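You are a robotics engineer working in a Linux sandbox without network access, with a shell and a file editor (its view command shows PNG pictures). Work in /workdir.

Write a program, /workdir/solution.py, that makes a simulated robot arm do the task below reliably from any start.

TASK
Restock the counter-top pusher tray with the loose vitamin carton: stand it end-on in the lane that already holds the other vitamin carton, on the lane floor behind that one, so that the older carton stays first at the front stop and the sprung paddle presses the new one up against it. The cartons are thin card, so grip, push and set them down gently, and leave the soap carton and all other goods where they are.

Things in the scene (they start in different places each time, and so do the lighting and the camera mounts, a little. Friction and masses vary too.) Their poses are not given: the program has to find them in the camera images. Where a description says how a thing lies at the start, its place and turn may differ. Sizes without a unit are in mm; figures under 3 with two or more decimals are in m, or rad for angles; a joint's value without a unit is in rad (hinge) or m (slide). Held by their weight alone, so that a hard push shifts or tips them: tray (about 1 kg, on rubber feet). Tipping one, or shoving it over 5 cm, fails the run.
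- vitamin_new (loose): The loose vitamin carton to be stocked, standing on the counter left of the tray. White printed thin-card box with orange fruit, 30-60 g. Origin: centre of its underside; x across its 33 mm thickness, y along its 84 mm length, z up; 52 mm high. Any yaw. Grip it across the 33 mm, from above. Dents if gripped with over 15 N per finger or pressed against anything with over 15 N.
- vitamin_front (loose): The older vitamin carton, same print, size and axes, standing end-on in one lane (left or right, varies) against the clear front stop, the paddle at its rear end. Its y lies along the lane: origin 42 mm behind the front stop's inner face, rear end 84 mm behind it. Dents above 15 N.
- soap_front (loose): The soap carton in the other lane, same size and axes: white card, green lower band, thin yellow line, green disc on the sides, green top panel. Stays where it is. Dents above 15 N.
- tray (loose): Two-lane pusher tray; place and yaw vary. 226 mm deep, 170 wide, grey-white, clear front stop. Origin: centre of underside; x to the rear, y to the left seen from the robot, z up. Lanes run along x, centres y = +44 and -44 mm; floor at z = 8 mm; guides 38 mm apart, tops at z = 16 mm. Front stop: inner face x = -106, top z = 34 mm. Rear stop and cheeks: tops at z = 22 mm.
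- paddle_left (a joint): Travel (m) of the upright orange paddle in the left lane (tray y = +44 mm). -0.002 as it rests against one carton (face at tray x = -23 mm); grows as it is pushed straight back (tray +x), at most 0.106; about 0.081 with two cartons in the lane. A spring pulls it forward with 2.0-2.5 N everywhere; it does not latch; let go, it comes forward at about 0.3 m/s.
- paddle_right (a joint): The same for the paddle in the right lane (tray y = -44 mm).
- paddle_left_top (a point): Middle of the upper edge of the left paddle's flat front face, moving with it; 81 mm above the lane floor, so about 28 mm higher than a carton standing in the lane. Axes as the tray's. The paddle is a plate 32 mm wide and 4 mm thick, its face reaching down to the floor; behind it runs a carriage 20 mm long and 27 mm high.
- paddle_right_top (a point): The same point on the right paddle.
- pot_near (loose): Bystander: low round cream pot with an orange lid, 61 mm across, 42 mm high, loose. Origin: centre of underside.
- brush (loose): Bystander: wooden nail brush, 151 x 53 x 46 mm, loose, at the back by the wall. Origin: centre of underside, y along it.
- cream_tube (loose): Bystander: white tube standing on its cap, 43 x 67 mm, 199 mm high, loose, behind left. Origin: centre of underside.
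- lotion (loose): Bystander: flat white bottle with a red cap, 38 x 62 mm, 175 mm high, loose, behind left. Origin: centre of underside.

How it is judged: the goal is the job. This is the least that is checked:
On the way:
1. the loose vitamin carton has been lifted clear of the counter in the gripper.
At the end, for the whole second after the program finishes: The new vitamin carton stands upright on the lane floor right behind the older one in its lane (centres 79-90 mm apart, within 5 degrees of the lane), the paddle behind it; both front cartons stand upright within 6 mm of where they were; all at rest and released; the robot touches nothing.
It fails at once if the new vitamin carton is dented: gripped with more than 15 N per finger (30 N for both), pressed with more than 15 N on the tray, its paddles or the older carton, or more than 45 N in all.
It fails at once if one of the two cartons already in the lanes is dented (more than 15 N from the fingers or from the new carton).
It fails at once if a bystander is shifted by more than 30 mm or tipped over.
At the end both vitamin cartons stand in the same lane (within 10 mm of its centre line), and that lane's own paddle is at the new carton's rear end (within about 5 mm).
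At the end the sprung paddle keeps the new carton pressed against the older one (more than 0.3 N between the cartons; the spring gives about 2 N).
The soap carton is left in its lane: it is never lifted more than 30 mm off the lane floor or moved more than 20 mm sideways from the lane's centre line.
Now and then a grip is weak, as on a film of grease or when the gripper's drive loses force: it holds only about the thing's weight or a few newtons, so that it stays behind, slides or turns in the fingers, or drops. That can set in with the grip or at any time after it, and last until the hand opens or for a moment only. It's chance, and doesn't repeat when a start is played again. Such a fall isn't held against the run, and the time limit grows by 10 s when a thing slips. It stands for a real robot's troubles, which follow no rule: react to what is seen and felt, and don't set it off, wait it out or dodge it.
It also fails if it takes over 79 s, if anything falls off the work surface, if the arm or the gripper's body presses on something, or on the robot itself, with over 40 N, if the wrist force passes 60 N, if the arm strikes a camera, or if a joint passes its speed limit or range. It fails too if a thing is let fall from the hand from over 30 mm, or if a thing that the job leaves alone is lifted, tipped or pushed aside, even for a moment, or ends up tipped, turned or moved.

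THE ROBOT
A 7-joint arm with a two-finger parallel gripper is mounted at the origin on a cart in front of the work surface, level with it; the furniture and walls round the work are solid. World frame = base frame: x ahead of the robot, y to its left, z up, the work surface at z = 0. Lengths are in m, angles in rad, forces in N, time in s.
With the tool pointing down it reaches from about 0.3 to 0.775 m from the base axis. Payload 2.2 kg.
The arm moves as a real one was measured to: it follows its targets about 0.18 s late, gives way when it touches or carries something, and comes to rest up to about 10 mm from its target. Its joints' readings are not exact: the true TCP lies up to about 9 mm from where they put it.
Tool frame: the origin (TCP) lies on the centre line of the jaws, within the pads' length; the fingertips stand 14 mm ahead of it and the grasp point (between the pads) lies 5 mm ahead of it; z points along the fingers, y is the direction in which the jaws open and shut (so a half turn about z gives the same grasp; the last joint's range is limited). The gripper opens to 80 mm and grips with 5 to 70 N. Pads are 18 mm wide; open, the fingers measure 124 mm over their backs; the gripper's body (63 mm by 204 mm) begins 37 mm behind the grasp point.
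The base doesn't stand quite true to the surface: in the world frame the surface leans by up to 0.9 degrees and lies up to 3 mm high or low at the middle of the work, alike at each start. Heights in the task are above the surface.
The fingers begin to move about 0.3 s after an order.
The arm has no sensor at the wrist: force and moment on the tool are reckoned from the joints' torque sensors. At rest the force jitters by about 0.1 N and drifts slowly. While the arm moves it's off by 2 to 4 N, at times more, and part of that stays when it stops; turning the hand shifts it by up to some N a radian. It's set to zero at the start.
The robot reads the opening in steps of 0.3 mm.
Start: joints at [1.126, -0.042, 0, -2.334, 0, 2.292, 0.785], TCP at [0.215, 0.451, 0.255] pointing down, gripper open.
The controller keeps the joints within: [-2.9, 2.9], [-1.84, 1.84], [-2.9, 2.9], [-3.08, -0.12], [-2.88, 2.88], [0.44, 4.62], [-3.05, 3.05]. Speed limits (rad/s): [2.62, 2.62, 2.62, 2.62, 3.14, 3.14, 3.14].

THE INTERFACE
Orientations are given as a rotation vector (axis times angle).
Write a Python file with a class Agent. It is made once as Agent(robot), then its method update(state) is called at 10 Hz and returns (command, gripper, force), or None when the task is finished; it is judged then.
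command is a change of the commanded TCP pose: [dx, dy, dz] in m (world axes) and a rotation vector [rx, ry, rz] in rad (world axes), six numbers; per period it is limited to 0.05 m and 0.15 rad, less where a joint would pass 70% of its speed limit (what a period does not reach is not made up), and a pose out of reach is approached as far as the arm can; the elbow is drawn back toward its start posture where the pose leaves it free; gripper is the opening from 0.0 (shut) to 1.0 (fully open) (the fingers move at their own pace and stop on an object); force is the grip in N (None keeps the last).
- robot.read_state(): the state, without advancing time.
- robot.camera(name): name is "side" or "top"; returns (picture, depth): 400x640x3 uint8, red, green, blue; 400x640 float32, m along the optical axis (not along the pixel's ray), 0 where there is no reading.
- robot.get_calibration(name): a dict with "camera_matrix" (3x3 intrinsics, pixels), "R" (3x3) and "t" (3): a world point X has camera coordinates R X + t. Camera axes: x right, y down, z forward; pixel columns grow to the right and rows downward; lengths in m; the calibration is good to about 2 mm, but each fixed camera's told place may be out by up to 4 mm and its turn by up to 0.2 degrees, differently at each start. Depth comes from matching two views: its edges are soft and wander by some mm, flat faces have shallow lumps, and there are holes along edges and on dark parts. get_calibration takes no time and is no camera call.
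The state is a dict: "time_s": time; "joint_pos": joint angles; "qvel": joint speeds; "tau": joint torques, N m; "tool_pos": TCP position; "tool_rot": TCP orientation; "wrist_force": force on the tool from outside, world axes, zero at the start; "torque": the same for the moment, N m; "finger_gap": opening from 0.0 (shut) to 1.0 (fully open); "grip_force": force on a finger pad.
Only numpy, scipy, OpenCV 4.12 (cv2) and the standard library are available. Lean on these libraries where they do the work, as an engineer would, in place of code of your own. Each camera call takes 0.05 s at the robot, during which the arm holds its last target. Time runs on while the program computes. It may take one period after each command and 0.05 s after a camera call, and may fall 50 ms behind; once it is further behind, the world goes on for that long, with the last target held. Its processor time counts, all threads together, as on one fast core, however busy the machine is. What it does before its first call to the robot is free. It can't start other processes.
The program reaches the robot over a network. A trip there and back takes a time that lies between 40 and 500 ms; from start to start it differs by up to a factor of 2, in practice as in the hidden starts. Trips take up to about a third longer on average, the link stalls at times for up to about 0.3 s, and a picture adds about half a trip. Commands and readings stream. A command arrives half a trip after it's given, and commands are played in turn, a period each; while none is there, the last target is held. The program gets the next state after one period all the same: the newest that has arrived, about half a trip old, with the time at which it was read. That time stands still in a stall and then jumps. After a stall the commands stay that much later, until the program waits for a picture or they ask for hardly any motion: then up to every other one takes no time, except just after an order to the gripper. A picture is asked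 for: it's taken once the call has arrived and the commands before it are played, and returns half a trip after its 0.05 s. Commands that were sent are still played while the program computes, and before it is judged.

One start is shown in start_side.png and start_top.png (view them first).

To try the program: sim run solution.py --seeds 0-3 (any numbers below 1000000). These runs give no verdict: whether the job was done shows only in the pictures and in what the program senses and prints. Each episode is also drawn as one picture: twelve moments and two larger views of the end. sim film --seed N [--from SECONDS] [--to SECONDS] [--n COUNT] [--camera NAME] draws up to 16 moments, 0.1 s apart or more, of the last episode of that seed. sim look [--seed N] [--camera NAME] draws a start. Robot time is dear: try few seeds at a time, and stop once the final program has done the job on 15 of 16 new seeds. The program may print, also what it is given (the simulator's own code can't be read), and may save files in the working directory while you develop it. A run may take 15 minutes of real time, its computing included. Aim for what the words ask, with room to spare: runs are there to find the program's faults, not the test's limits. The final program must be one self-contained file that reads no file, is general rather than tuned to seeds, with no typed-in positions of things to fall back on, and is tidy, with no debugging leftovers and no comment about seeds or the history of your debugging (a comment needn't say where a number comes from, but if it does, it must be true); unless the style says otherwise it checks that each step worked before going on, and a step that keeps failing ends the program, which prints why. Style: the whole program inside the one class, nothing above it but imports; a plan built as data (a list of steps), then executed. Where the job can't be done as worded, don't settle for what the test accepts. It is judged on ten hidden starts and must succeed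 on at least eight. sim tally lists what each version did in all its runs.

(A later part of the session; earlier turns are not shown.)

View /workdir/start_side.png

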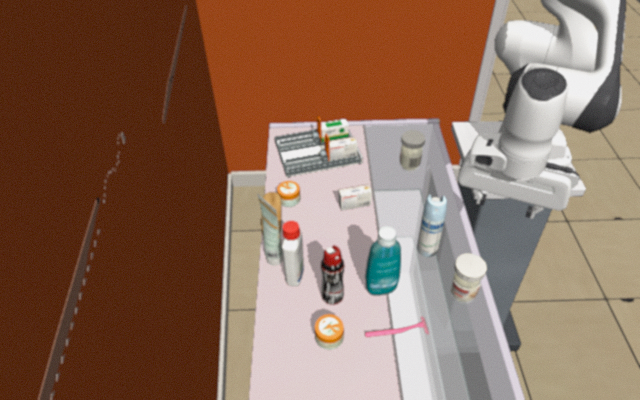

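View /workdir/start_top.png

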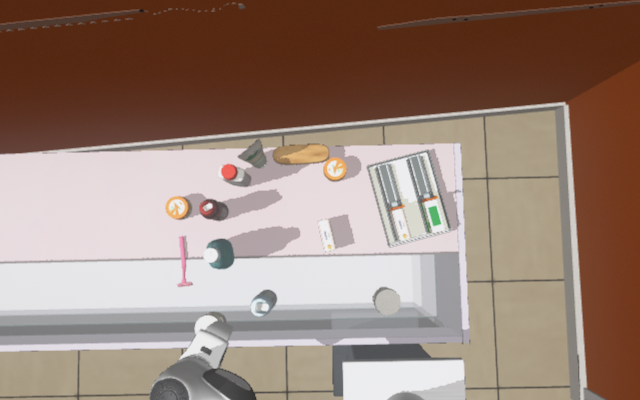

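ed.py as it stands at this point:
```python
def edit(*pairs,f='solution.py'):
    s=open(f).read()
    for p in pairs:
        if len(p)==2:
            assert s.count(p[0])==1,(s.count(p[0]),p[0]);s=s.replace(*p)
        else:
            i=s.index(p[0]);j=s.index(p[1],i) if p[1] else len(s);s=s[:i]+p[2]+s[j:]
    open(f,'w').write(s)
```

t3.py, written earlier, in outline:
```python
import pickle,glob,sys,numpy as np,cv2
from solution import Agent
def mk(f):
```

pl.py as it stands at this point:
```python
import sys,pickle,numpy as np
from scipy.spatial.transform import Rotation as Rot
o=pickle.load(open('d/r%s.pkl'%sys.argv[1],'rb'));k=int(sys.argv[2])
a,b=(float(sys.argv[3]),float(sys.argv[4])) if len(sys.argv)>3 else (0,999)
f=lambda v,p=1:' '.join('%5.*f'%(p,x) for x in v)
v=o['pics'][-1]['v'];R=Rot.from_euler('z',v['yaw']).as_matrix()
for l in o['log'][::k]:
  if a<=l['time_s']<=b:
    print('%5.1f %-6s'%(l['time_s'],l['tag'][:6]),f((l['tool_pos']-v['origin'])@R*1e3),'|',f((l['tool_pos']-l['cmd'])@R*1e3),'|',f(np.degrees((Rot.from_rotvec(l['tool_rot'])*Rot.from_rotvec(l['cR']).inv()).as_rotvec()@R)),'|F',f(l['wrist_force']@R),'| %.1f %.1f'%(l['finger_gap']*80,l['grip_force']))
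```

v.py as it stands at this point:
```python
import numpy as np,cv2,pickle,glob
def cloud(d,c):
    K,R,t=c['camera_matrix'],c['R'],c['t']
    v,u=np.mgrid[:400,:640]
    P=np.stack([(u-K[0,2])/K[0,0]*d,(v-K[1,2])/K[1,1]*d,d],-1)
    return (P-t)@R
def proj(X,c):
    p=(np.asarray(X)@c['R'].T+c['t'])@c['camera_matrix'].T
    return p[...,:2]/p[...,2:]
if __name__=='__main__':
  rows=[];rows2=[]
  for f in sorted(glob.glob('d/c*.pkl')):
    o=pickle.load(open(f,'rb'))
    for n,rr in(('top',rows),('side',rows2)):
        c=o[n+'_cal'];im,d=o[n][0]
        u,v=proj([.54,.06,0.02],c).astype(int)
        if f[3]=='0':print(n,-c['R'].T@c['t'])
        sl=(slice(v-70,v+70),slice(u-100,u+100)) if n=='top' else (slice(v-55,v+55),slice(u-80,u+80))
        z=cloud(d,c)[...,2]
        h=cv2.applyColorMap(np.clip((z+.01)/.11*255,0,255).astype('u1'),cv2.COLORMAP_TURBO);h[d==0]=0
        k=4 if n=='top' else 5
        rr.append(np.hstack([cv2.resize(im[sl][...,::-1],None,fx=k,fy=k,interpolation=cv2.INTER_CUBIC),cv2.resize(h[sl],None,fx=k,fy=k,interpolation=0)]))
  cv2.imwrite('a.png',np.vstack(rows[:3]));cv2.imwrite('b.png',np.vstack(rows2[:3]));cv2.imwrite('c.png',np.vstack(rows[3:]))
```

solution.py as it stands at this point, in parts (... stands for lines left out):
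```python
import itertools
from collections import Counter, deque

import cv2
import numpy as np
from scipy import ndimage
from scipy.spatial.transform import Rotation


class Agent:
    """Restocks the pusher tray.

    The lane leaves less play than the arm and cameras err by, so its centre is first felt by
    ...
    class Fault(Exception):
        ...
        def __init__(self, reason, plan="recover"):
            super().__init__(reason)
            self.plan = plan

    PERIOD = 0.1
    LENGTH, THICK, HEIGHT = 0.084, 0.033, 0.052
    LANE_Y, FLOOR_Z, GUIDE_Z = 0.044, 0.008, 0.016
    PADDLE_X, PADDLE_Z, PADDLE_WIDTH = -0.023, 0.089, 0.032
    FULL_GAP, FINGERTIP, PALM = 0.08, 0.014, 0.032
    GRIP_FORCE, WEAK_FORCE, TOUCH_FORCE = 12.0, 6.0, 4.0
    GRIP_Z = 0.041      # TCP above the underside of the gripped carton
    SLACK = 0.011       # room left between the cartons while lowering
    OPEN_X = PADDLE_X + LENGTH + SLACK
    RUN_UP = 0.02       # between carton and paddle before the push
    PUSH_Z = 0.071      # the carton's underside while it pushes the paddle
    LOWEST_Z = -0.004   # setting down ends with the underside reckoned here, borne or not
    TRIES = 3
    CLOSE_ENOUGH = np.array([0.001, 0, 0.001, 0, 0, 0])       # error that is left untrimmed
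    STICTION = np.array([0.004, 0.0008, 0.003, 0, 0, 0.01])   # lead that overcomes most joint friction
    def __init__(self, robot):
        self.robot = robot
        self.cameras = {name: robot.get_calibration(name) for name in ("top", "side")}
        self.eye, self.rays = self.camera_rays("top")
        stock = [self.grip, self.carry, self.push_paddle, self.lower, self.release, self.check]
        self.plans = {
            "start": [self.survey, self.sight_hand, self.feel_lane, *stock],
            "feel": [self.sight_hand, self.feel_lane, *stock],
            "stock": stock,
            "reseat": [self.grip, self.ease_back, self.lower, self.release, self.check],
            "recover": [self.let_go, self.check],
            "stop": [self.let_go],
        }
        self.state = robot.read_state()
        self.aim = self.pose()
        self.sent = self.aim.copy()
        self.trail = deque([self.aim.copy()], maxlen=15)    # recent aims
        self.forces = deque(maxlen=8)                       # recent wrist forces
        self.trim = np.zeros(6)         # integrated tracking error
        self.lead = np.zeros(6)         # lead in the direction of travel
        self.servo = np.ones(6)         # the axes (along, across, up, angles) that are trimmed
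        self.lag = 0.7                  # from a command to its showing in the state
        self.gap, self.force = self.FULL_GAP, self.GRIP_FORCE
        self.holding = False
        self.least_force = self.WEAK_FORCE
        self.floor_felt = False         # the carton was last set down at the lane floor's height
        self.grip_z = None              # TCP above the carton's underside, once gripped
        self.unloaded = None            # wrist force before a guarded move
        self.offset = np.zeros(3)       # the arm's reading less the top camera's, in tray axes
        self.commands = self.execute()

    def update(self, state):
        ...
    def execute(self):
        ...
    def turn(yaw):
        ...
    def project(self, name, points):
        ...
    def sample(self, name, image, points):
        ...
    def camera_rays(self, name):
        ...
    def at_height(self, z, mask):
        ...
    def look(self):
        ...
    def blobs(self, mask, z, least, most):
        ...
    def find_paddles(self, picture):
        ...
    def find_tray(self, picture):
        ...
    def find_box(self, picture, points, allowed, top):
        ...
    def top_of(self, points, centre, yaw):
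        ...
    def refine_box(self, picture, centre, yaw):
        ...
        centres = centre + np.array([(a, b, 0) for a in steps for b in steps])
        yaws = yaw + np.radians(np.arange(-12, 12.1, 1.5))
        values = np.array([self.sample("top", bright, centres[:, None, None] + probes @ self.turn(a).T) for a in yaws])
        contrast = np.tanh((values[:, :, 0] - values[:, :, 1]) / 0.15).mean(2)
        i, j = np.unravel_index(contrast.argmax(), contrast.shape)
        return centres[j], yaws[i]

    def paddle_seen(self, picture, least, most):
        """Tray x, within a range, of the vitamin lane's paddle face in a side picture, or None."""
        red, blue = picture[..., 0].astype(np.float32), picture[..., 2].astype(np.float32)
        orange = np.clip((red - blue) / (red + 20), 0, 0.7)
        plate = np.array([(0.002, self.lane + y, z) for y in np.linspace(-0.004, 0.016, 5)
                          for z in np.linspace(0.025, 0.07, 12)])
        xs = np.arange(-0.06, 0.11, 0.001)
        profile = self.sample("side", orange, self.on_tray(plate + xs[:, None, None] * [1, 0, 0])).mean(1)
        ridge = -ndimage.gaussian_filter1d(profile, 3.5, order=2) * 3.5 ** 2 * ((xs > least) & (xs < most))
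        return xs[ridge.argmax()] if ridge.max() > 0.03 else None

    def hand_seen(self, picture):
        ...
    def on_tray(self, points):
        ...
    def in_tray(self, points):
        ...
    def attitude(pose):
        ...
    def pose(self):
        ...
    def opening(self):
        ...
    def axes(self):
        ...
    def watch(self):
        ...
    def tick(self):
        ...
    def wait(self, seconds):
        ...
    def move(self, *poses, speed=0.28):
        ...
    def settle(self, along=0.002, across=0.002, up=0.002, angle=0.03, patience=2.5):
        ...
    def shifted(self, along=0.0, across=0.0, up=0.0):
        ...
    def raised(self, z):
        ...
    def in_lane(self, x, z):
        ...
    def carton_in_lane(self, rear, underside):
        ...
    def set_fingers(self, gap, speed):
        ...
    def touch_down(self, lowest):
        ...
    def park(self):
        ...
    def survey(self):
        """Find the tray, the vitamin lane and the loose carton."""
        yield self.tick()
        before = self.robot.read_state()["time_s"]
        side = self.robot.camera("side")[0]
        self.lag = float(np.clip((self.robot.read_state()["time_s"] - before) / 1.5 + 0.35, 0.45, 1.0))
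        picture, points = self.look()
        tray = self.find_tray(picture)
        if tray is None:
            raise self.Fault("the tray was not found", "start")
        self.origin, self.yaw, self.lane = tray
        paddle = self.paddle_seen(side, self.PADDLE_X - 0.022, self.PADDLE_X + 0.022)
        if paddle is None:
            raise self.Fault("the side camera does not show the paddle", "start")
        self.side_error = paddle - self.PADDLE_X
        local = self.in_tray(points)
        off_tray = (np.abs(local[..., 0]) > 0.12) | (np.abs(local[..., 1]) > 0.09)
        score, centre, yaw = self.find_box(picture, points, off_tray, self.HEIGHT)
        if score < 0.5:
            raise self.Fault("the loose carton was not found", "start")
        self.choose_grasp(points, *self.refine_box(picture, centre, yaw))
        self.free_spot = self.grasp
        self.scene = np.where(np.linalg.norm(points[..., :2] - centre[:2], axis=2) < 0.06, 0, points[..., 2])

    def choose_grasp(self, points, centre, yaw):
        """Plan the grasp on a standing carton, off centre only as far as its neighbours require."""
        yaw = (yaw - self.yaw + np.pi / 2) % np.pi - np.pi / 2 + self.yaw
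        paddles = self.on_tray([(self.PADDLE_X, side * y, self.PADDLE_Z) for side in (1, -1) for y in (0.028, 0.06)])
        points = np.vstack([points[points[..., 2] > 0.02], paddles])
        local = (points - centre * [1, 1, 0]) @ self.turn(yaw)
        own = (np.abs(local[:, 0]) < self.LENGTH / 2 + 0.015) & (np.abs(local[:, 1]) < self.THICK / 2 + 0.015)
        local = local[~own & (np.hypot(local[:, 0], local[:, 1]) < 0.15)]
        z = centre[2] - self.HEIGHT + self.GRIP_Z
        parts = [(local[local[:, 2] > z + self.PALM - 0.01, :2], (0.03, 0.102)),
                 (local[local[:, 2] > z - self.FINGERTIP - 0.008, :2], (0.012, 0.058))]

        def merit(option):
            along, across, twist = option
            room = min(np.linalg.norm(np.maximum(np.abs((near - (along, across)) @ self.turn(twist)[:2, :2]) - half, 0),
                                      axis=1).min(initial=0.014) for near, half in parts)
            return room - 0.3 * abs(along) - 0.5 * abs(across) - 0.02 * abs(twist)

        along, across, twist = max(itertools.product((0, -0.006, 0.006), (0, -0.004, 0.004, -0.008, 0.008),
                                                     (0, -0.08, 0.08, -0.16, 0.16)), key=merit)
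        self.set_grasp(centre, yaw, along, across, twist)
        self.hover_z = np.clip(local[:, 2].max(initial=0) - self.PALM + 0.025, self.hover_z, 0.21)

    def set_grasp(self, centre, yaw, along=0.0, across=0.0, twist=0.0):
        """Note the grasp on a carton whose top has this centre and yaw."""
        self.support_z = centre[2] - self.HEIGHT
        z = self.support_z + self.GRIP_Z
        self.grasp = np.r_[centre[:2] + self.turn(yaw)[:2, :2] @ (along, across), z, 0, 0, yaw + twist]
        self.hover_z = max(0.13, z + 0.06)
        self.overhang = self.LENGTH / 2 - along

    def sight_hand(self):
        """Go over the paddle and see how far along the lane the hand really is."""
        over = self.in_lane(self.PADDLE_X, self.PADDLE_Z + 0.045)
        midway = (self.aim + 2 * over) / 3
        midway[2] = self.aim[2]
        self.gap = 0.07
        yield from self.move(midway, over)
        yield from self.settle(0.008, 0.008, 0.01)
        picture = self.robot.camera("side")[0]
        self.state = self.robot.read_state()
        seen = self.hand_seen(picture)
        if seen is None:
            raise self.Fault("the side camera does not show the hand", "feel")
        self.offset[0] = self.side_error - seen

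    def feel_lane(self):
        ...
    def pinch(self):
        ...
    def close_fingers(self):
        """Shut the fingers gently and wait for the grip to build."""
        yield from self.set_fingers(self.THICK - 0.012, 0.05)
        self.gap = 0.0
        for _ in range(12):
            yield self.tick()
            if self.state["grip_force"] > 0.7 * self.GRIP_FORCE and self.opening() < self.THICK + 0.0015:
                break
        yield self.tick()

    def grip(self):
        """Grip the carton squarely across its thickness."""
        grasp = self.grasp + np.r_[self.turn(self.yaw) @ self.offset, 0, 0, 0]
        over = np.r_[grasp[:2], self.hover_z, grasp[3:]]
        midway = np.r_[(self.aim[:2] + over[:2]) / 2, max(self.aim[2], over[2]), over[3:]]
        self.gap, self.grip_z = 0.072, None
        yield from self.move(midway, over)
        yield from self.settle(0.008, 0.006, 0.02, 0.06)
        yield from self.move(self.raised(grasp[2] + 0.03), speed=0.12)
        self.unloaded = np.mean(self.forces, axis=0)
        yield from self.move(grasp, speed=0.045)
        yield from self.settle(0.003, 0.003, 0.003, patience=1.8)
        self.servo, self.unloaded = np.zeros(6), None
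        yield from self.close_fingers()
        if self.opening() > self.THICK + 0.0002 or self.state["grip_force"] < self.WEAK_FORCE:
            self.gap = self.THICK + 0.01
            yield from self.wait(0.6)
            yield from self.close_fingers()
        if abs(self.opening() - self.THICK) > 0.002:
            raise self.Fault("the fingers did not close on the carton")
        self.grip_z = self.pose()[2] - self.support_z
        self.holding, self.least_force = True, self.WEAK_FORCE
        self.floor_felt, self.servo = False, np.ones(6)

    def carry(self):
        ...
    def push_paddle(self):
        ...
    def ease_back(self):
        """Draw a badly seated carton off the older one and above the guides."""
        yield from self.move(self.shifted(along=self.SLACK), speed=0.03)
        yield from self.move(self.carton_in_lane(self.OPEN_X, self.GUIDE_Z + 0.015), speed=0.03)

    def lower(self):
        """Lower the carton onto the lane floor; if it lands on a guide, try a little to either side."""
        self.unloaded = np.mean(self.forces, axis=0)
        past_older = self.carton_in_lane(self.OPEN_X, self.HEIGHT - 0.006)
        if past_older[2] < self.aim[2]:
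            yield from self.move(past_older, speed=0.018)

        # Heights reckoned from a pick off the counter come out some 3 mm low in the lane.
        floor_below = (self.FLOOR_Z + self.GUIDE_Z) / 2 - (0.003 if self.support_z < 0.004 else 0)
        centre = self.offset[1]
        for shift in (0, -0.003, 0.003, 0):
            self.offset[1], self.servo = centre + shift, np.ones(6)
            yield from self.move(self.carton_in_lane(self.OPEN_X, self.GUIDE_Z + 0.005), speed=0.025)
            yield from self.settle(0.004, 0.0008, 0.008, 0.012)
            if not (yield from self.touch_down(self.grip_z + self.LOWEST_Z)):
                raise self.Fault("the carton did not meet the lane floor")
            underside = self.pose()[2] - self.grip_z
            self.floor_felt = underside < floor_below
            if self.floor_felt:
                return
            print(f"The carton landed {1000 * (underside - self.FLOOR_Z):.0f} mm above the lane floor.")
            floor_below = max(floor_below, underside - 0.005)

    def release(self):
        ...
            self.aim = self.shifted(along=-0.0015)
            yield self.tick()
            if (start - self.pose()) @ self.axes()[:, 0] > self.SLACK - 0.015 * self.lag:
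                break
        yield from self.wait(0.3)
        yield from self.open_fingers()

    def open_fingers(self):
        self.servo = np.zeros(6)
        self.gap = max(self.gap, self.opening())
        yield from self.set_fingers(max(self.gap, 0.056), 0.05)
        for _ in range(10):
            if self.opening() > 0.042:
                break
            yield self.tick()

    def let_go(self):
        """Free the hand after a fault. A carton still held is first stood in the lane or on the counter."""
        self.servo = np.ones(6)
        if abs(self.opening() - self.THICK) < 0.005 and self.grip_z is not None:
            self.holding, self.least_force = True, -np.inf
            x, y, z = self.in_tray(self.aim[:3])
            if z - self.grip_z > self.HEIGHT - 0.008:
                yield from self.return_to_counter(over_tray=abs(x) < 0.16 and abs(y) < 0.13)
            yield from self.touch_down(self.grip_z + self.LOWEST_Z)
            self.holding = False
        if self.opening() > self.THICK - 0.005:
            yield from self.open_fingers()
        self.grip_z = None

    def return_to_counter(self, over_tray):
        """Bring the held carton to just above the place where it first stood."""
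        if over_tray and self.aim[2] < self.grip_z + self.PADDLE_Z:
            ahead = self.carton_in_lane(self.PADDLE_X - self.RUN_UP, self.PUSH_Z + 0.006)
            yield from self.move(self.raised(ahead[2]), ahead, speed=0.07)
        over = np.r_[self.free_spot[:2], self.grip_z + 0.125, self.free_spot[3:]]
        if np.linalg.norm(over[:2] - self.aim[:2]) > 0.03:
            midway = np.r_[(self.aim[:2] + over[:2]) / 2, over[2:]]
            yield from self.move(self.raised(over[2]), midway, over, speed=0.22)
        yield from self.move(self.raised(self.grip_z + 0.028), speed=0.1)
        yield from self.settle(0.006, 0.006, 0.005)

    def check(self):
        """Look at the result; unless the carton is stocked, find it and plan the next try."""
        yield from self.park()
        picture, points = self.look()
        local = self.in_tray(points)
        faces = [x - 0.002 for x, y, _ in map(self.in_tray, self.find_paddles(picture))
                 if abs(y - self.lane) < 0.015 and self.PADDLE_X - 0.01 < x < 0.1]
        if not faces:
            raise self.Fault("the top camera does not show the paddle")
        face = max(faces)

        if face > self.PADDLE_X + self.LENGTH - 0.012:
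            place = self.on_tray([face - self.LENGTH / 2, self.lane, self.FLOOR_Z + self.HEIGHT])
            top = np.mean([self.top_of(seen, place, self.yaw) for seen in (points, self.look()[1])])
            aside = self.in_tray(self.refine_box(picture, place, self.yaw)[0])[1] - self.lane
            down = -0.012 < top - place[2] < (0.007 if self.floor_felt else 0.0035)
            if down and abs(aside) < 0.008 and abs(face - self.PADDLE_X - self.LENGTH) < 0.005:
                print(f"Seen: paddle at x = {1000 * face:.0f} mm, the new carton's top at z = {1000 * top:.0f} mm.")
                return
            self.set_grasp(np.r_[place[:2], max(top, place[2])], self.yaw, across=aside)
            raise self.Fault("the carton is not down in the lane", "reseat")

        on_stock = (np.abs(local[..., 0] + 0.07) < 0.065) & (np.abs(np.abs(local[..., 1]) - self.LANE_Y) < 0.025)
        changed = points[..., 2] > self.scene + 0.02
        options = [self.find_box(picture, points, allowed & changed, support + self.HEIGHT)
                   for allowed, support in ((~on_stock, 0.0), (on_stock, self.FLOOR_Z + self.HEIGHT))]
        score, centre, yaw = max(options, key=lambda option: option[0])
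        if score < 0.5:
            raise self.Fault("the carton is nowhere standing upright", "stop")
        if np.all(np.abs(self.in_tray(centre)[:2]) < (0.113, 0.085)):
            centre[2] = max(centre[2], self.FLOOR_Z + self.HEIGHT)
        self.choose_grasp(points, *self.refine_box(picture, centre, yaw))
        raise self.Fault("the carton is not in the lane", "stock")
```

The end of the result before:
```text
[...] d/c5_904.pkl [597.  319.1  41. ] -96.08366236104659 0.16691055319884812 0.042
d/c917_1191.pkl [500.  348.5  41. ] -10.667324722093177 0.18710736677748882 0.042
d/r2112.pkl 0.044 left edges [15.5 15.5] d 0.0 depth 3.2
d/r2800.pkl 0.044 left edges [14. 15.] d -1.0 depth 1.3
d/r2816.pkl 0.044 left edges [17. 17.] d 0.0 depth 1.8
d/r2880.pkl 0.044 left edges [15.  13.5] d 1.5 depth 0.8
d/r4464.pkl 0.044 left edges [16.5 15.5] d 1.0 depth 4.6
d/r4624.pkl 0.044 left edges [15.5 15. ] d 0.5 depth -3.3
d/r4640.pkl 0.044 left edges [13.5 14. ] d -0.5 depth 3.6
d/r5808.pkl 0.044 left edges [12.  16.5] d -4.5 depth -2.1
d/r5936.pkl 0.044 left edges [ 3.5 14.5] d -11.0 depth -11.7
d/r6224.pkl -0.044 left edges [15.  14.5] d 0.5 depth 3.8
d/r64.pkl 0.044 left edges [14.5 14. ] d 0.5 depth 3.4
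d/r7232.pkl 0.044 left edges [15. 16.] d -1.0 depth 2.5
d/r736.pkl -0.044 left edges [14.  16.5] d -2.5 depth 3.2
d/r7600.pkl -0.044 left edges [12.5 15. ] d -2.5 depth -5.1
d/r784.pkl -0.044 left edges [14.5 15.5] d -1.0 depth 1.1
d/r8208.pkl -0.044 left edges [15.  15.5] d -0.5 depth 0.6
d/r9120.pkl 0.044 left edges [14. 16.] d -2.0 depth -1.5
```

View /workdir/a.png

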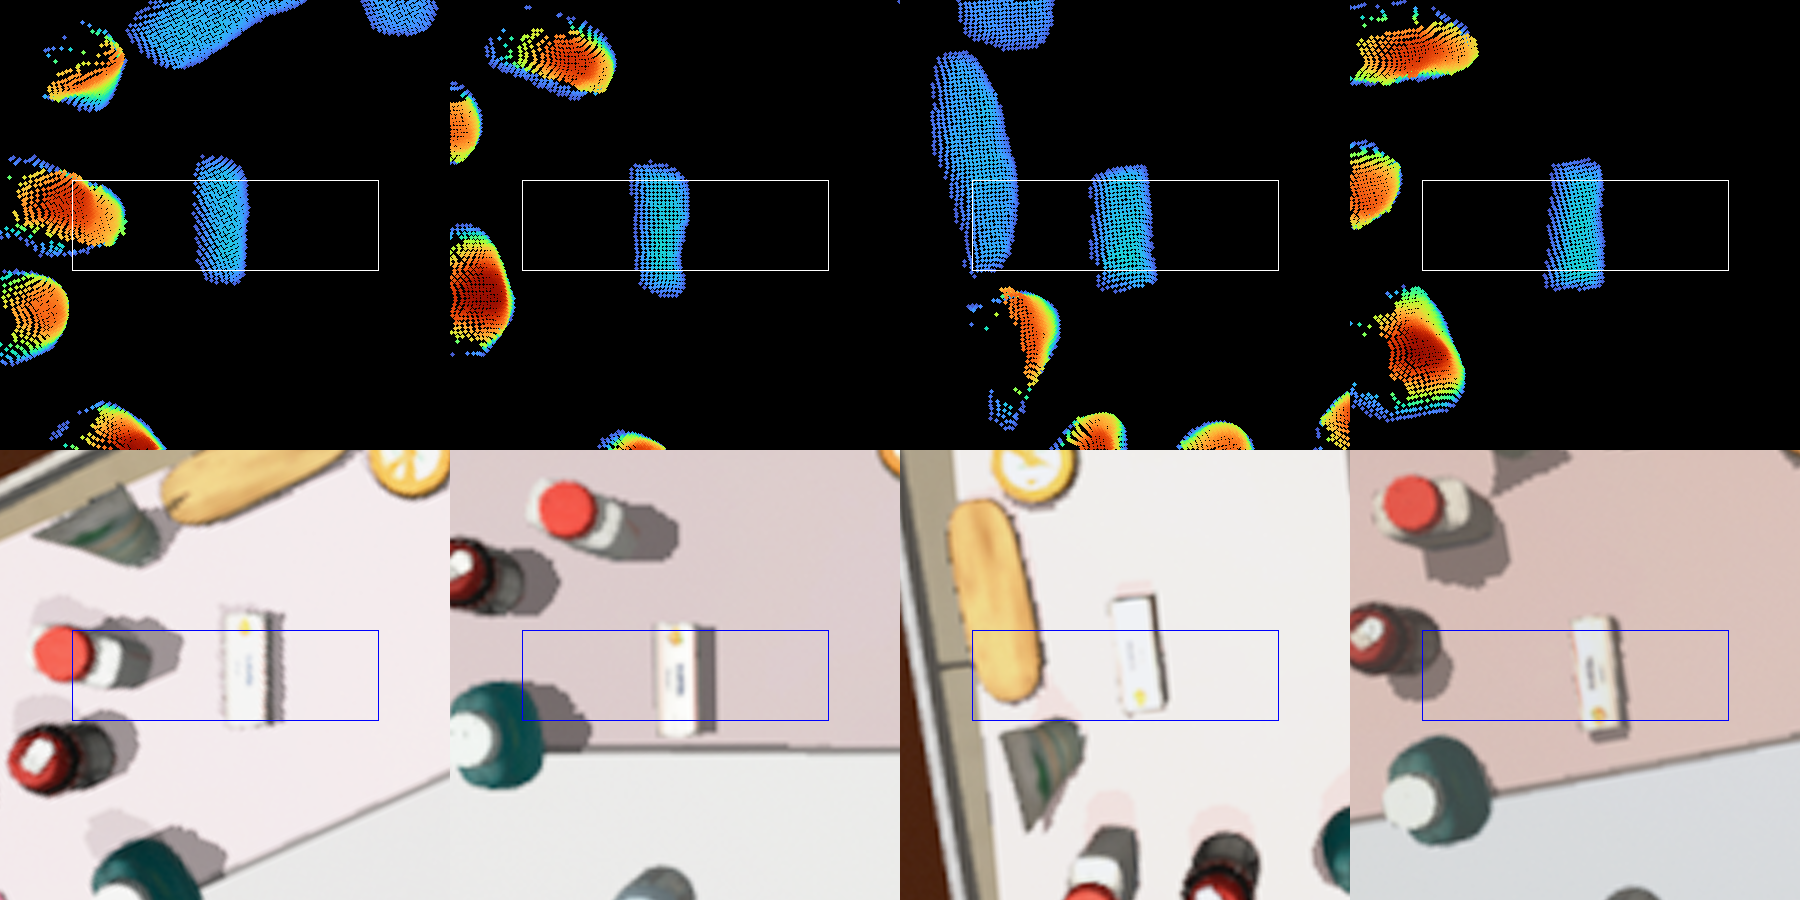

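```bash
cd /workdir; python3 - <<'E'
from ed import edit
edit(
("    def choose_grasp","    def set_grasp",'''    def choose_grasp(self, points, centre, yaw):
        """Plan the grasp on a standing carton, off centre and askew only as far as its neighbours require."""
        yaw = (yaw - self.yaw + np.pi / 2) % np.pi - np.pi / 2 + self.yaw
        paddles = self.on_tray([(self.PADDLE_X, side * y, self.PADDLE_Z) for side in (1, -1) for y in (0.028, 0.06)])
        goods = np.vstack([points[(points[..., 2] > 0.02) & (points[..., 2] < 0.22)], paddles])
        local = (goods - centre * [1, 1, 0]) @ self.turn(yaw)
        own = (np.abs(local[:, 0]) < self.LENGTH / 2 + 0.015) & (np.abs(local[:, 1]) < self.THICK / 2 + 0.015)
        self.open_spot = self.find_open_spot(goods[~own], centre)
        near = local[~own & (np.hypot(local[:, 0], local[:, 1]) < 0.16)]
        outward = centre * [1, 1, 0] / np.linalg.norm(centre[:2]) @ self.turn(yaw)
        near = np.vstack([near, near - 0.006 * outward])    # the hand swings outward as it rises

        # Fingers, body and wrist: the points high enough to meet each, and its half sizes.
        z = centre[2] - self.HEIGHT + self.GRIP_Z
        parts = [(near[near[:, 2] > z + above, :2], half) for above, half in (
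            (-self.FINGERTIP - 0.008, (0.012, 0.058)), (self.PALM - 0.01, (0.027, 0.102)), (0.09, (0.045, 0.045)))]

        def room(along, across, twist):
            turn = self.turn(twist)[:2, :2]
            return min(np.linalg.norm(np.maximum(np.abs((xy - (along, across)) @ turn) - half, 0), axis=1)
                       .min(initial=0.014) for xy, half in parts)

        def awkwardness(option):
            return np.abs(option) @ (0.3, 0.5, 0.02)

        options = sorted(itertools.product((0, -0.006, 0.006, -0.024, 0.024), (0, -0.004, 0.004, -0.008, 0.008),
                                           np.radians([0, -5, 5, -10, 10, -18, 18, -26, 26, -34, 34])), key=awkwardness)
        option = next((option for least in (0.01, 0.004) for option in options if room(*option) >= least), None)
        if option is None:
            raise self.Fault("the goods round the carton leave no room for the hand", "stop")
        self.set_grasp(centre, yaw, *option)
        self.hover_z = np.clip(near[:, 2].max(initial=0) - self.PALM + 0.03, self.hover_z, 0.21)

    def find_open_spot(self, goods, centre):
        """The place between the carton and the tray's front that is farthest from the goods and the tray."""
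        spots = np.linspace(centre[:2], self.on_tray([-0.07, 0, 0])[:2], 30)
        to_tray = np.abs(self.in_tray(np.c_[spots, np.zeros(len(spots))])[:, :2]) - self.TRAY_HALF
        to_goods = KDTree(goods[:, :2]).query(spots)[0]
        return spots[np.minimum(to_tray.max(1) + 0.02, to_goods).argmax()]

'''),
("from scipy.spatial.transform","from scipy.spatial import KDTree\nfrom scipy.spatial.transform"),
("    FULL_GAP, FINGERTIP","    TRAY_HALF = np.array([0.113, 0.085])\n    FULL_GAP, FINGERTIP"),
("< (0.113, 0.085)):","< self.TRAY_HALF):"),
("        off_tray = (np.abs(local[..., 0]) > 0.12) | (np.abs(local[..., 1]) > 0.09)\n","        off_tray = np.any(np.abs(local[..., :2]) > self.TRAY_HALF + 0.006, axis=2)\n"),
("        self.free_spot = self.grasp\n",""),
("        self.servo, self.unloaded = np.zeros(6), None\n        yield from self.close_fingers()","    def carry",'''        yield from self.clamp()

    def clamp(self):
        """Close on the carton, anew while it sits askew or the grip is weak."""
        self.servo, self.unloaded = np.zeros(6), None
        yield from self.close_fingers()
        for _ in range(3):
            if self.opening() < self.THICK + 0.0002 and self.state["grip_force"] > self.WEAK_FORCE:
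                break
            self.gap = self.opening() + 0.008
            yield from self.wait(0.6)
            yield from self.close_fingers()
        if abs(self.opening() - self.THICK) > 0.002:
            raise self.Fault("the fingers did not close on the carton")
        self.grip_z = self.pose()[2] - self.support_z
        self.holding, self.least_force = True, self.WEAK_FORCE
        self.floor_felt, self.servo = False, np.ones(6)
        if self.support_z < self.FLOOR_Z / 2:
            self.free_spot = self.aim

    def centre_grip(self):
        """If the carton had to be gripped near an end, stand it in the open and grip its middle."""
        along = self.LENGTH / 2 - self.overhang
        if abs(along) < 0.01:
            return
        lifted = self.shifted(up=0.018)
        spot = np.r_[self.open_spot + self.axes()[:2, 0] * along, self.grip_z + 0.018, self.aim[3:]]
        yield from self.move(lifted, np.r_[spot[:2], lifted[2:]], spot, speed=0.08)
        yield from self.settle(0.006, 0.006, 0.006)
        yield from self.touch_down(self.grip_z + self.LOWEST_Z)
        self.holding, self.grip_z = False, None
        yield from self.open_fingers()
        self.servo, self.support_z, self.overhang = np.ones(6), 0.0, self.LENGTH / 2
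        yield from self.move(self.shifted(along=-along, up=self.GRIP_Z - self.aim[2]), speed=0.04)
        yield from self.settle(0.003, 0.003, 0.003, patience=1.8)
        yield from self.clamp()

'''),
("[self.grip, self.carry,","[self.grip, self.centre_grip, self.carry,"),
("self.support_z < 0.004 else","self.support_z < self.FLOOR_Z / 2 else"),
("just above the place where it first stood.","just above the place where it last stood on the counter."),
("            aside = self.in_tray(self.refine_box","                print(f\"Seen",'''            aside = self.left_edge(picture, face - self.LENGTH / 2) - self.left_edge(picture, self.PADDLE_X - self.LENGTH / 2)
            if self.floor_felt:
                down = -0.012 < top - place[2] < 0.007
            else:
                down = -0.012 < top - place[2] < 0.0035 and abs(aside) < 0.004
            if down and abs(face - self.PADDLE_X - self.LENGTH) < 0.005:
'''),
("    def paddle_seen",'''    def left_edge(self, picture, x):
        """Where, across the vitamin lane, the bright top of the carton at tray x ends on the left."""
        ys = np.arange(-0.002, 0.03, 0.0005)
        grid = [[(x + along, self.lane + y, self.FLOOR_Z + self.HEIGHT) for along in np.linspace(-0.028, 0.028, 20)]
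                for y in ys]
        profile = self.sample("top", np.log(picture[..., 0] + 10), self.on_tray(grid)).mean(1)
        return ys[ndimage.gaussian_filter1d(profile, 3, order=1).argmin()]

    def paddle_seen'''),
)
E
cat > t5.py <<'E'
from t3 import *
import time
og=Agent.set_grasp
def sg(s,c,y,*o): s.opt=(np.array(o)*[1e3,1e3,57.3],c[:2]*1e3);og(s,c,y,*o)
Agent.set_grasp=sg
for f in sorted(glob.glob('d/c*.pkl')):
    t=time.process_time()
    try:a,o=mk(f);print(f[2:7],*a.opt,'spot',a.open_spot*1e3,'tray',a.origin[:2]*1e3,'hover %.3f t %.2f'%(a.hover_z,time.process_time()-t))
    except Agent.Fault as e:print(f,e)
E
OMP_NUM_THREADS=1 python3 t5.py
```

```text
c0_86 [0. 0. 0.] [604.5 243. ] spot [558.6 122.9] tray [563.6 -43.7] hover 0.155 t 1.11
c1_86 [0. 0. 0.] [477.5 248. ] spot [478.3 237.6] tray [568.4 -41.7] hover 0.130 t 0.64
c2_86 [0. 0. 0.] [575.  308.5] spot [566.  266.8] tray [578.2  21.3] hover 0.176 t 0.61
c3_86 [ 0. -8. -5.] [481. 340.] spot [486.6 243. ] tray [569.3 -28.5] hover 0.192 t 0.50
c4_90 [0. 0. 0.] [511.  294.5] spot [511.1 272. ] tray [581.3 -42.2] hover 0.174 t 0.59
c5_90 [ 0. -4. -5.] [601. 319.] spot [583.4 260.9] tray [585.6  30.6] hover 0.172 t 0.49
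c907_ [0. 0. 0.] [515.  283.5] spot [515.  283.5] tray [590.5 -30.5] hover 0.130 t 0.64
c908_ [0. 0. 0.] [481.5 294. ] spot [481.5 294. ] tray [595.2  78.5] hover 0.187 t 0.60
c909_ [0. 0. 0.] [541.5 294. ] spot [540.7 284.6] tray [588.5  12.8] hover 0.150 t 0.60
c910_ [0. 0. 0.] [545.  190.5] spot [545.  190.5] tray [591.7  -7.1] hover 0.130 t 0.49
c911_ [0. 8. 5.] [547.  173.5] spot [545.6 168.5] tray [574.6  13.2] hover 0.130 t 0.50
c912_ [0. 0. 0.] [495.5 202. ] spot [495.5 202. ] tray [557.5   3.6] hover 0.130 t 0.64
c913_ [ 6.  0. 10.] [490.5 198.5] spot [490.5 198.5] tray [587.3  30.4] hover 0.130 t 0.55
c914_ [0. 0. 0.] [533.  200.5] spot [533.  200.5] tray [592.8   0. ] hover 0.130 t 0.64
c915_ [0. 0. 0.] [545.  236.5] spot [545.  236.5] tray [588.8 -32.3] hover 0.130 t 0.63
c916_ [0. 0. 0.] [500.5 281. ] spot [500.5 281. ] tray [588.6 -26.8] hover 0.130 t 0.62
c917_ [  0.   0. -10.] [500.  348.5] spot [503.6 277.9] tray [586.   -6.2] hover 0.192 t 0.69
c918_ [0. 0. 0.] [594. 278.] spot [581.6 242.2] tray [574.1  12.7] hover 0.164 t 0.58
c919_ [0. 0. 0.] [514.  253.5] spot [514.  253.5] tray [579.    6.2] hover 0.130 t 0.55
c920_ [0. 0. 0.] [596.5 329.5] spot [552.6 145.9] tray [580.1 -39.8] hover 0.175 t 0.55
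c921_ [0. 0. 0.] [522. 251.] spot [520.7 235.7] tray [571.7  14.9] hover 0.173 t 0.49
c922_ [0. 0. 0.] [471.5 232.5] spot [473.  223.1] tray [583.2 -48.9] hover 0.130 t 0.45
c923_ [0. 0. 0.] [511.5 301.5] spot [511.  266.1] tray [575.2 -54.1] hover 0.177 t 0.48
c924_ [0. 0. 0.] [538.  304.5] spot [534.2 271.3] tray [570.8 -10.9] hover 0.162 t 0.53
c925_ [0. 0. 0.] [572. 274.] spot [569.7 265.5] tray [575.4  22.8] hover 0.173 t 0.67
c926_ [0. 0. 0.] [526.  214.5] spot [515.3 143.1] tray [557.2 -44.3] hover 0.130 t 0.67
c944_ [-6.  0. 34.] [555.5 349.5] spot [548.2 293.8] tray [571.4 -42. ] hover 0.189 t 0.91
```

```bash
cd /workdir; sh g2 103 None; cat > fe.py <<'E'

_A=Agent
class Agent(_A):
    def set_grasp(s,c,y,*o,**k):
        if not hasattr(s,'once'): s.once=1;o=(-.024,0,.31)
        _A.set_grasp(s,c,y,*o,**k)
E
cat solution.py fe.py > devf.py; sim run devf.py --seeds 103; sh g2 17 "('push_paddle',3.0,0.3,'far')"
```

```text
seed 103: ran (86.22 s, 1.84 s of it while the program computed)
  peaks (forces smoothed over 0.04 s; joint_speed as a share of its limit): {'wrist_N': 5.65, 'joint_speed': 0.33}
    23.4 s, grip: the fingers did not close on the carton
    27.2 s, check: the carton is not in the lane
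    42.6 s, grip: the fingers did not close on the carton
    46.4 s, check: the carton is not in the lane
    Seen: paddle at x = 59 mm, the new carton's top at z = 57 mm.
    The carton is stocked.
    d/r2736.pkl survey 0.0, sight_hand 0.0, feel_lane 4.3, grip 9.4, let_go 23.4, check 24.1, grip 27.2, let_go 42.6, check 43.2, grip 46.4, centre_grip 55.7, carry 64.4, push_paddle 69.0, lower 74.1, release 79.5, check 81.5
seed 103 drawn, picture: /workdir/pics/film_68_103.png
1 run
seed 103: ran (52.23 s, 1.49 s of it while the program computed)
  peaks (forces smoothed over 0.04 s; joint_speed as a share of its limit): {'wrist_N': 11.11, 'joint_speed': 0.31}
  printed:
    23.1 s, grip: the fingers did not close on the carton
    26.9 s, check: the carton is not in the lane
    32.0 s, grip: something is in the way
    34.9 s, check: the carton is not in the lane
    50.0 s, grip: the fingers did not close on the carton
    Gave up: the fingers did not close on the carton.
seed 103 drawn, picture: /workdir/pics/film_69_103.png
1 run
seed 17: ran (61.23 s, 0.37 s of it while the program computed)
  peaks (forces smoothed over 0.04 s; joint_speed as a share of its limit): {'wrist_N': 6.5, 'joint_speed': 0.35}
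    The carton landed 3 mm above the lane floor.
    The carton landed 3 mm above the lane floor.
    The carton landed 4 mm above the lane floor.
    The carton landed 3 mm above the lane floor.
    43.9 s, check: the carton is not down in the lane
    Seen: paddle at x = 59 mm, the new carton's top at z = 63 mm.
    The carton is stocked.
    d/r5936.pkl survey 0.0, sight_hand 0.0, feel_lane 3.9, grip 9.1, centre_grip 14.8, carry 14.8, push_paddle 19.5, lower 24.6, release 39.4, check 41.3, grip 43.9, ease_back 50.1, lower 51.7, release 54.5, check 56.5
seed 17 drawn, picture: /workdir/pics/film_70_17.png
1 run
```

```bash
cd /workdir; python3 pl.py 2736 4 12 24 | cut -c1-32,75-; python3 pl.py 2736 6 30 65| cut -c1-32,75-; python3 - <<'E'
from v import *
T=[]
o=pickle.load(open('d/r2736.pkl','rb'));c=o['cal']['top']
for p in o['pics']:
  if 'top' in p:
    X,Y=np.meshgrid(np.arange(.72,.42,-.0008),np.arange(.52,.15,-.0008),indexing='ij');uv=proj(np.dstack([X,Y,X*0+.05]),c).astype('f4');T.append(cv2.remap(p['top'][0],uv[...,0],uv[...,1],2)[...,::-1])
o=pickle.load(open('d/r5936.pkl','rb'));c=o['cal']['top'];p=o['pics'][-1];uv=proj(np.dstack([X,Y-.35,X*0+.05]),c).astype('f4')
cv2.imwrite('a.png',np.hstack(T[:3]+[cv2.remap(p['top'][0],uv[...,0],uv[...,1],2)[...,::-1]]))
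E
```

View /workdir/a.png

```text
 12.2 grip    33.8 379.3 141.6 | -2.0  -1.1  -1.0 | 72.0 0.0
 12.6 grip    34.0 380.5  98.2 | -2.3  -1.2  -0.7 | 72.0 0.0
 13.0 grip    33.1 380.5  67.6 | -0.6  -0.6  -0.3 | 72.0 0.0
 13.4 grip    33.6 380.8  57.2 | -2.3  -1.6   0.9 | 72.0 0.0
 13.8 grip    33.6 380.7  41.3 | -1.8  -2.4   0.6 | 72.0 0.0
 14.2 grip    34.9 381.1  40.7 | -2.8  -1.7  -1.1 | 72.0 0.0
 14.6 grip    34.9 381.1  40.7 | -2.6  -1.6  -0.7 | 57.9 0.0
 15.0 grip    34.9 381.0  40.6 | -2.6  -2.0  -0.9 | 39.8 0.0
 15.4 grip    35.0 380.9  40.7 | -3.0  -1.9  -1.1 | 36.8 11.2
 15.8 grip    35.1 380.8  40.7 | -2.4  -1.9  -1.3 | 36.8 11.2
 16.2 grip    35.1 380.8  40.7 | -2.4  -2.0  -1.1 | 36.8 11.2
 16.6 grip    35.2 380.7  40.7 | -2.6  -2.2  -0.8 | 36.8 11.2
 17.0 grip    35.3 380.4  40.7 | -2.9  -2.5  -1.1 | 44.7 0.0
 17.4 grip    35.3 380.3  40.7 | -2.8  -2.4  -1.1 | 42.1 0.0
 17.8 grip    35.4 380.3  40.7 | -2.9  -2.4  -1.0 | 36.8 11.2
 18.1 grip    35.4 380.3  40.7 | -2.7  -2.1  -1.1 | 36.8 11.2
 18.6 grip    35.4 380.3  40.7 | -2.8  -2.2  -0.8 | 36.8 11.2
 19.0 grip    35.4 380.3  40.7 | -2.8  -2.2  -0.8 | 36.8 11.2
 19.4 grip    35.4 380.2  40.7 | -2.8  -1.9  -0.6 | 44.7 0.0
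 19.8 grip    35.5 380.2  40.7 | -2.8  -2.0  -0.7 | 42.1 0.0
 20.2 grip    35.5 380.2  40.8 | -2.6  -2.1  -0.8 | 36.8 11.2
 20.6 grip    35.5 380.2  40.8 | -2.6  -2.2  -0.9 | 36.8 11.2
 21.0 grip    35.5 380.2  40.8 | -2.4  -2.0  -0.7 | 36.8 11.2
 21.4 grip    35.5 380.2  40.8 | -2.4  -2.1  -0.9 | 36.8 11.2
 21.8 grip    35.5 380.1  40.8 | -2.7  -2.5  -1.0 | 44.7 0.0
 22.2 grip    35.5 380.1  40.8 | -3.0  -2.4  -0.6 | 42.8 0.0
 22.6 grip    35.6 380.1  40.8 | -3.3  -2.3  -1.0 | 36.8 11.2
 23.0 grip    35.6 380.1  40.8 | -3.2  -2.2  -1.1 | 36.8 11.2
 23.4 grip    35.6 380.1  40.8 | -3.3  -2.2  -1.1 | 36.8 11.2
 23.8 let_go  35.6 380.1  40.8 | -3.3  -2.2  -1.3 | 36.8 11.2
 30.1 grip    -0.7 311.2 197.9 | -1.6  -0.8  -1.2 | 72.0 0.0
 30.7 grip    51.7 367.8 167.8 | -0.9  -0.8  -0.9 | 72.0 0.0
 31.3 grip    50.3 365.5 134.2 | -1.0   0.2   1.2 | 72.0 0.0
 31.9 grip    52.2 366.0  71.4 | -0.8  -0.9  -1.1 | 72.0 0.0
 32.5 grip    54.4 366.6  52.6 | -1.5  -1.5   0.0 | 72.0 0.0
 33.1 grip    55.4 366.7  40.5 | -1.3  -1.2  -1.8 | 72.0 0.0
 33.7 grip    55.6 366.8  40.6 | -1.4  -0.9  -0.8 | 47.4 0.7
 34.3 grip    55.7 366.6  40.7 | -1.2  -0.6  -0.3 | 40.5 9.5
 34.9 grip    55.7 366.6  40.7 | -1.2  -0.8  -0.0 | 40.5 9.5
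 35.5 grip    55.8 366.6  40.7 | -1.1  -0.7  -0.2 | 40.5 9.5
 36.1 grip    55.9 366.2  40.7 | -1.2  -0.9  -0.2 | 48.4 0.0
 36.7 grip    55.9 366.3  40.7 | -1.5  -0.8  -0.2 | 40.5 9.6
 37.3 grip    55.9 366.3  40.7 | -1.4  -0.5  -0.1 | 40.5 9.6
 37.9 grip    55.9 366.3  40.7 | -1.4  -0.5  -0.2 | 40.5 9.6
 38.5 grip    56.0 366.1  40.7 | -1.7  -0.4   0.1 | 48.4 0.0
 39.1 grip    56.0 366.1  40.8 | -1.7  -0.4   0.0 | 40.1 9.6
 39.7 grip    56.0 366.2  40.8 | -1.6  -0.3  -0.0 | 40.1 9.6
 40.3 grip    56.0 366.2  40.8 | -1.4  -0.2  -0.1 | 40.1 9.6
 40.9 grip    56.0 366.1  40.8 | -1.5  -0.2  -0.2 | 48.0 0.0
 41.5 grip    56.0 366.1  40.8 | -1.6  -0.4  -0.2 | 40.1 9.6
 42.1 grip    56.0 366.1  40.8 | -1.7  -0.2  -0.3 | 40.1 9.6
 42.7 let_go  56.0 366.1  40.8 | -1.8  -0.5  -0.3 | 40.1 9.6
 43.3 check   56.0 366.1  40.8 | -1.6  -0.4  -0.2 | 49.0 0.0
 43.8 check   59.8 367.4  49.7 | -1.2  -1.2  -1.2 | 55.9 0.0
 44.5 check   62.8 368.2 107.3 | -1.4  -1.4  -0.1 | 55.9 0.0
 45.1 check   51.6 355.3 209.4 | -0.8   0.4  -0.3 | 55.9 0.0
 45.7 check  -46.9 233.1 221.8 |  0.5   0.3  -0.4 | 55.9 0.0
 46.3 check  -159.4 105.1 234.5   -1.0   0.3  -0.6 | 55.9 0.0
 47.8 grip   -207.8  66.3 242.4   -2.0  -2.5  -0.6 | 57.2 0.0
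 48.4 grip   -120.1 176.5 247.0   -1.0  -1.6  -1.5 | 72.0 0.0
 49.0 grip   -25.2 294.7 207.0 | -1.9  -1.1  -0.6 | 72.0 0.0
 49.6 grip    38.9 370.1 169.5 | -0.6  -1.6  -2.0 | 72.0 0.0
 50.2 grip    39.8 368.0 159.3 | -1.4  -2.4   1.1 | 72.0 0.0
 50.8 grip    40.0 367.4  92.8 | -1.2  -0.6  -0.5 | 72.0 0.0
 51.4 grip    43.4 368.9  62.7 | -2.0  -2.0  -0.3 | 72.0 0.0
 52.0 grip    44.0 369.0  40.5 | -1.7  -0.5  -0.4 | 72.0 0.0
 52.6 grip    45.0 368.9  40.6 | -1.1  -1.3   0.1 | 68.7 0.0
 53.2 grip    45.1 368.7  40.5 | -0.3  -1.9  -0.5 | 38.8 0.0
 53.8 grip    45.3 368.7  40.6 | -0.7  -1.7  -0.7 | 32.6 2.7
 54.4 grip    45.3 368.7  40.6 | -0.5  -1.7  -1.1 | 32.6 2.7
 55.0 grip    45.5 368.3  40.6 | -0.9  -2.0  -0.6 | 40.1 0.0
 55.6 grip    45.5 368.2  40.6 | -0.9  -2.1  -0.5 | 32.9 11.9
 56.2 centre  45.9 368.3  41.1 | -1.0  -2.0  -2.7 | 32.9 11.9
 56.8 centre  42.9 352.7  55.8 |  0.5   0.8  -2.9 | 32.9 11.9
 57.4 centre  28.9 325.0  56.5 | -0.7  -0.5  -1.6 | 32.9 11.9
 58.0 centre  25.8 324.9  57.3 |  0.2  -0.2  -2.4 | 32.9 11.9
 58.6 centre  22.1 325.2  54.5 | -1.3  -0.4  -0.4 | 32.9 11.9
 59.2 centre  21.0 325.2  48.5 | -1.2  -1.4  -0.8 | 32.9 11.9
 59.8 centre  19.9 325.1  42.3 | -0.9  -1.9  -1.1 | 32.9 11.9
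 60.4 centre  20.1 325.2  39.8 | -0.6  -3.3   1.1 | 32.9 11.9
 61.0 centre  20.4 325.4  39.9 | -0.6  -2.9  -1.4 | 36.2 0.0
 61.6 centre  20.4 325.5  39.9 | -0.2  -2.6  -1.3 | 55.9 0.0
 62.2 centre  35.8 324.7  48.8 | -1.4  -1.4   0.4 | 55.9 0.0
 62.8 centre  43.4 324.5  46.9 | -0.9  -0.2  -1.0 | 55.9 0.0
 63.4 centre  44.2 324.7  43.0 | -1.3  -0.3   0.0 | 55.9 0.0
 64.0 centre  44.7 324.8  42.3 | -0.8  -1.1  -0.9 | 42.8 0.0
 64.6 carry   44.7 324.8  42.3 | -1.0  -1.1  -0.7 | 32.6 12.0
```

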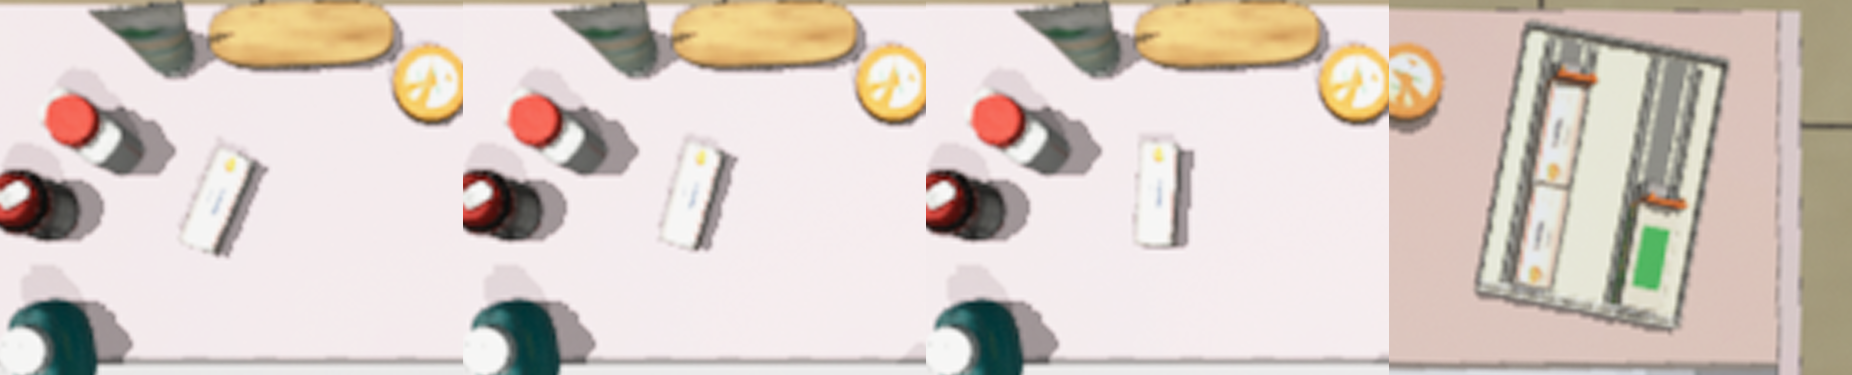

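```bash
cd /workdir; python3 - <<'E'
from ed import edit
edit(
("from scipy.spatial import KDTree\n",""),
("(0.012, 0.058)","(0.012, self.WIDE_GAP / 2 + 0.02)"),
("        def room(along","        self.set_grasp(centre, yaw, *option)",'''        def room(option):
            turn = self.turn(option[2])[:2, :2]
            return min(np.linalg.norm(np.maximum(np.abs((xy - option[:2]) @ turn) - half, 0), axis=1)
                       .min(initial=0.025) for xy, half in parts)

        def straddles(option):
            _, across, twist = np.abs(option)
            return (across + self.THICK / 2) / np.cos(twist) + 0.011 * np.tan(twist) < self.WIDE_GAP / 2 - 0.011

        options = itertools.product((0, -0.006, 0.006, -0.022, 0.022), (0, -0.004, 0.004, -0.008, 0.008),
                                    np.radians([0, -5, 5, -10, 10, -18, 18, -26, 26, -34, 34]))
        options = sorted(filter(straddles, options), key=lambda option: np.abs(option) @ (0.3, 0.5, 0.035))
        slight = [option for option in options if abs(option[0]) < 0.01 and abs(option[2]) < 0.2]
        option = next((option for option in slight if room(option) > 0.01), None) or max(options, key=room)
        if room(option) < 0.004:
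            raise self.Fault("the goods round the carton leave no room for the hand", "stop")
'''),
("        to_goods = KDTree(goods[:, :2]).query(spots)[0]\n","        tall = goods[:, 2] > 0.06       # these stand in the way of the wide body as well\n        to_goods = (np.linalg.norm(goods[:, :2] - spots[:, None], axis=2) - 0.05 * tall).min(1)\n"),
("    FULL_GAP, FINGERTIP, PALM = 0.08, 0.014, 0.032\n","    FULL_GAP, FINGERTIP, PALM = 0.08, 0.014, 0.032\n    WIDE_GAP = 0.078    # opening with which the fingers pass down beside the carton\n    SQUARE_GAP = 0.0337     # a grip wider than this sits askew\n"),
("self.gap, self.grip_z = 0.072, None","self.gap = self.WIDE_GAP"),
('self.state["grip_force"] > 0.7 * self.GRIP_FORCE and self.opening() < self.THICK + 0.0015:','self.state["grip_force"] > 0.7 * self.GRIP_FORCE:'),
("        yield from self.clamp()\n\n    def clamp","    def carry",'''        self.servo, self.unloaded = np.zeros(6), None
        yield from self.close_fingers()
        if self.opening() > self.THICK + 0.0002 or self.state["grip_force"] < self.WEAK_FORCE:
            self.gap = self.opening() + 0.009
            yield from self.wait(0.6)
            yield from self.close_fingers()
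        if not self.THICK - 0.002 < self.opening() < self.THICK + 0.018:
            raise self.Fault("the fingers did not close on the carton")
        self.grip_z = self.pose()[2] - self.support_z
        self.holding, self.least_force = True, self.WEAK_FORCE
        self.floor_felt, self.servo = False, np.ones(6)
        if self.support_z < self.FLOOR_Z / 2:
            self.free_spot = self.aim

    def set_aside(self):
        """A carton gripped askew or near an end cannot enter the lane: stand it in the open for a new grip."""
        along = self.LENGTH / 2 - self.overhang
        if abs(along) < 0.01 and self.opening() < self.SQUARE_GAP:
            return
        if self.support_z < self.FLOOR_Z / 2:
            lifted = self.shifted(up=0.018)
            self.free_spot = np.r_[self.open_spot + self.axes()[:2, 0] * along, lifted[2:]]
            yield from self.move(lifted, self.free_spot, speed=0.08)
            yield from self.settle(0.006, 0.006, 0.006)
        else:
            yield from self.move(self.raised(self.grip_z + self.PADDLE_Z + 0.015), speed=0.1)
        raise self.Fault("the grip is askew or off centre")

'''),
("self.centre_grip","self.set_aside"),
('''        yield from self.move(self.shifted(along=self.SLACK), speed=0.03)''','''        if self.opening() > self.SQUARE_GAP:
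            raise self.Fault("the grip is askew")
        yield from self.move(self.shifted(along=self.SLACK), speed=0.03)'''),
("if abs(self.opening() - self.THICK) < 0.005 and self.grip_z is not None:","if self.grip_z is not None and self.opening() > self.THICK - 0.005:"),
("    def open_fingers(self):\n        self.servo = np.zeros(6)\n",'    def open_fingers(self):\n        """Open slowly, just far enough to clear the carton."""\n        self.servo, self.grip_z = np.zeros(6), None\n'),
("set_fingers(max(self.gap, 0.056), 0.05)","set_fingers(min(self.gap + 0.023, self.FULL_GAP), 0.05)"),
("            if self.opening() > 0.042:","            if self.opening() > self.gap - 0.014:"),
("TRIES = 3","TRIES = 4"),
)
E
OMP_NUM_THREADS=1 python3 t5.py | grep -v '\[0. 0. 0.\]'; sh g2 103 None; sim run solution.py --seeds 0 | grep -v -e drawn -e printed
```

```text
c3_86 [ 6. -8.  0.] [481. 340.] spot [486.6 243. ] tray [569.3 -28.5] hover 0.192 t 0.70
c5_90 [ 6. -8.  0.] [601. 319.] spot [580.5 251.2] tray [585.6  30.6] hover 0.172 t 0.73
c911_ [0. 8. 5.] [547.  173.5] spot [547.  173.5] tray [574.6  13.2] hover 0.130 t 0.59
c913_ [ 0.  8. -5.] [490.5 198.5] spot [490.5 198.5] tray [587.3  30.4] hover 0.130 t 0.48
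c917_ [ 6. -4.  0.] [500.  348.5] spot [505.4 242.6] tray [586.   -6.2] hover 0.192 t 0.57
c944_ [-6.  0. 34.] [555.5 349.5] spot [542.7 251.9] tray [571.4 -42. ] hover 0.189 t 0.74
seed 103: ran (69.29 s, 1.79 s of it while the program computed)
  peaks (forces smoothed over 0.04 s; joint_speed as a share of its limit): {'wrist_N': 5.21, 'joint_speed': 0.33}
    16.7 s, set_aside: the grip went weak
    22.7 s, check: the carton is not in the lane
    34.3 s, set_aside: the grip is askew or off centre
    40.8 s, check: the carton is not in the lane
    Seen: paddle at x = 59 mm, the new carton's top at z = 58 mm.
    The carton is stocked.
    d/r2736.pkl survey 0.0, sight_hand 0.0, feel_lane 4.2, grip 9.3, set_aside 16.6, let_go 16.7, check 19.3, grip 22.7, set_aside 31.9, let_go 34.3, check 37.8, grip 40.8, set_aside 47.9, carry 47.9, push_paddle 52.6, lower 57.6, release 62.8, check 64.7
seed 103 drawn, picture: /workdir/pics/film_71_103.png
1 run
seed 0: ran (38.83 s, 0.4 s of it while the program computed)
  peaks (forces smoothed over 0.04 s; joint_speed as a share of its limit): {'wrist_N': 6.62, 'joint_speed': 0.33}
    Seen: paddle at x = 59 mm, the new carton's top at z = 59 mm.
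    The carton is stocked.
1 run
```

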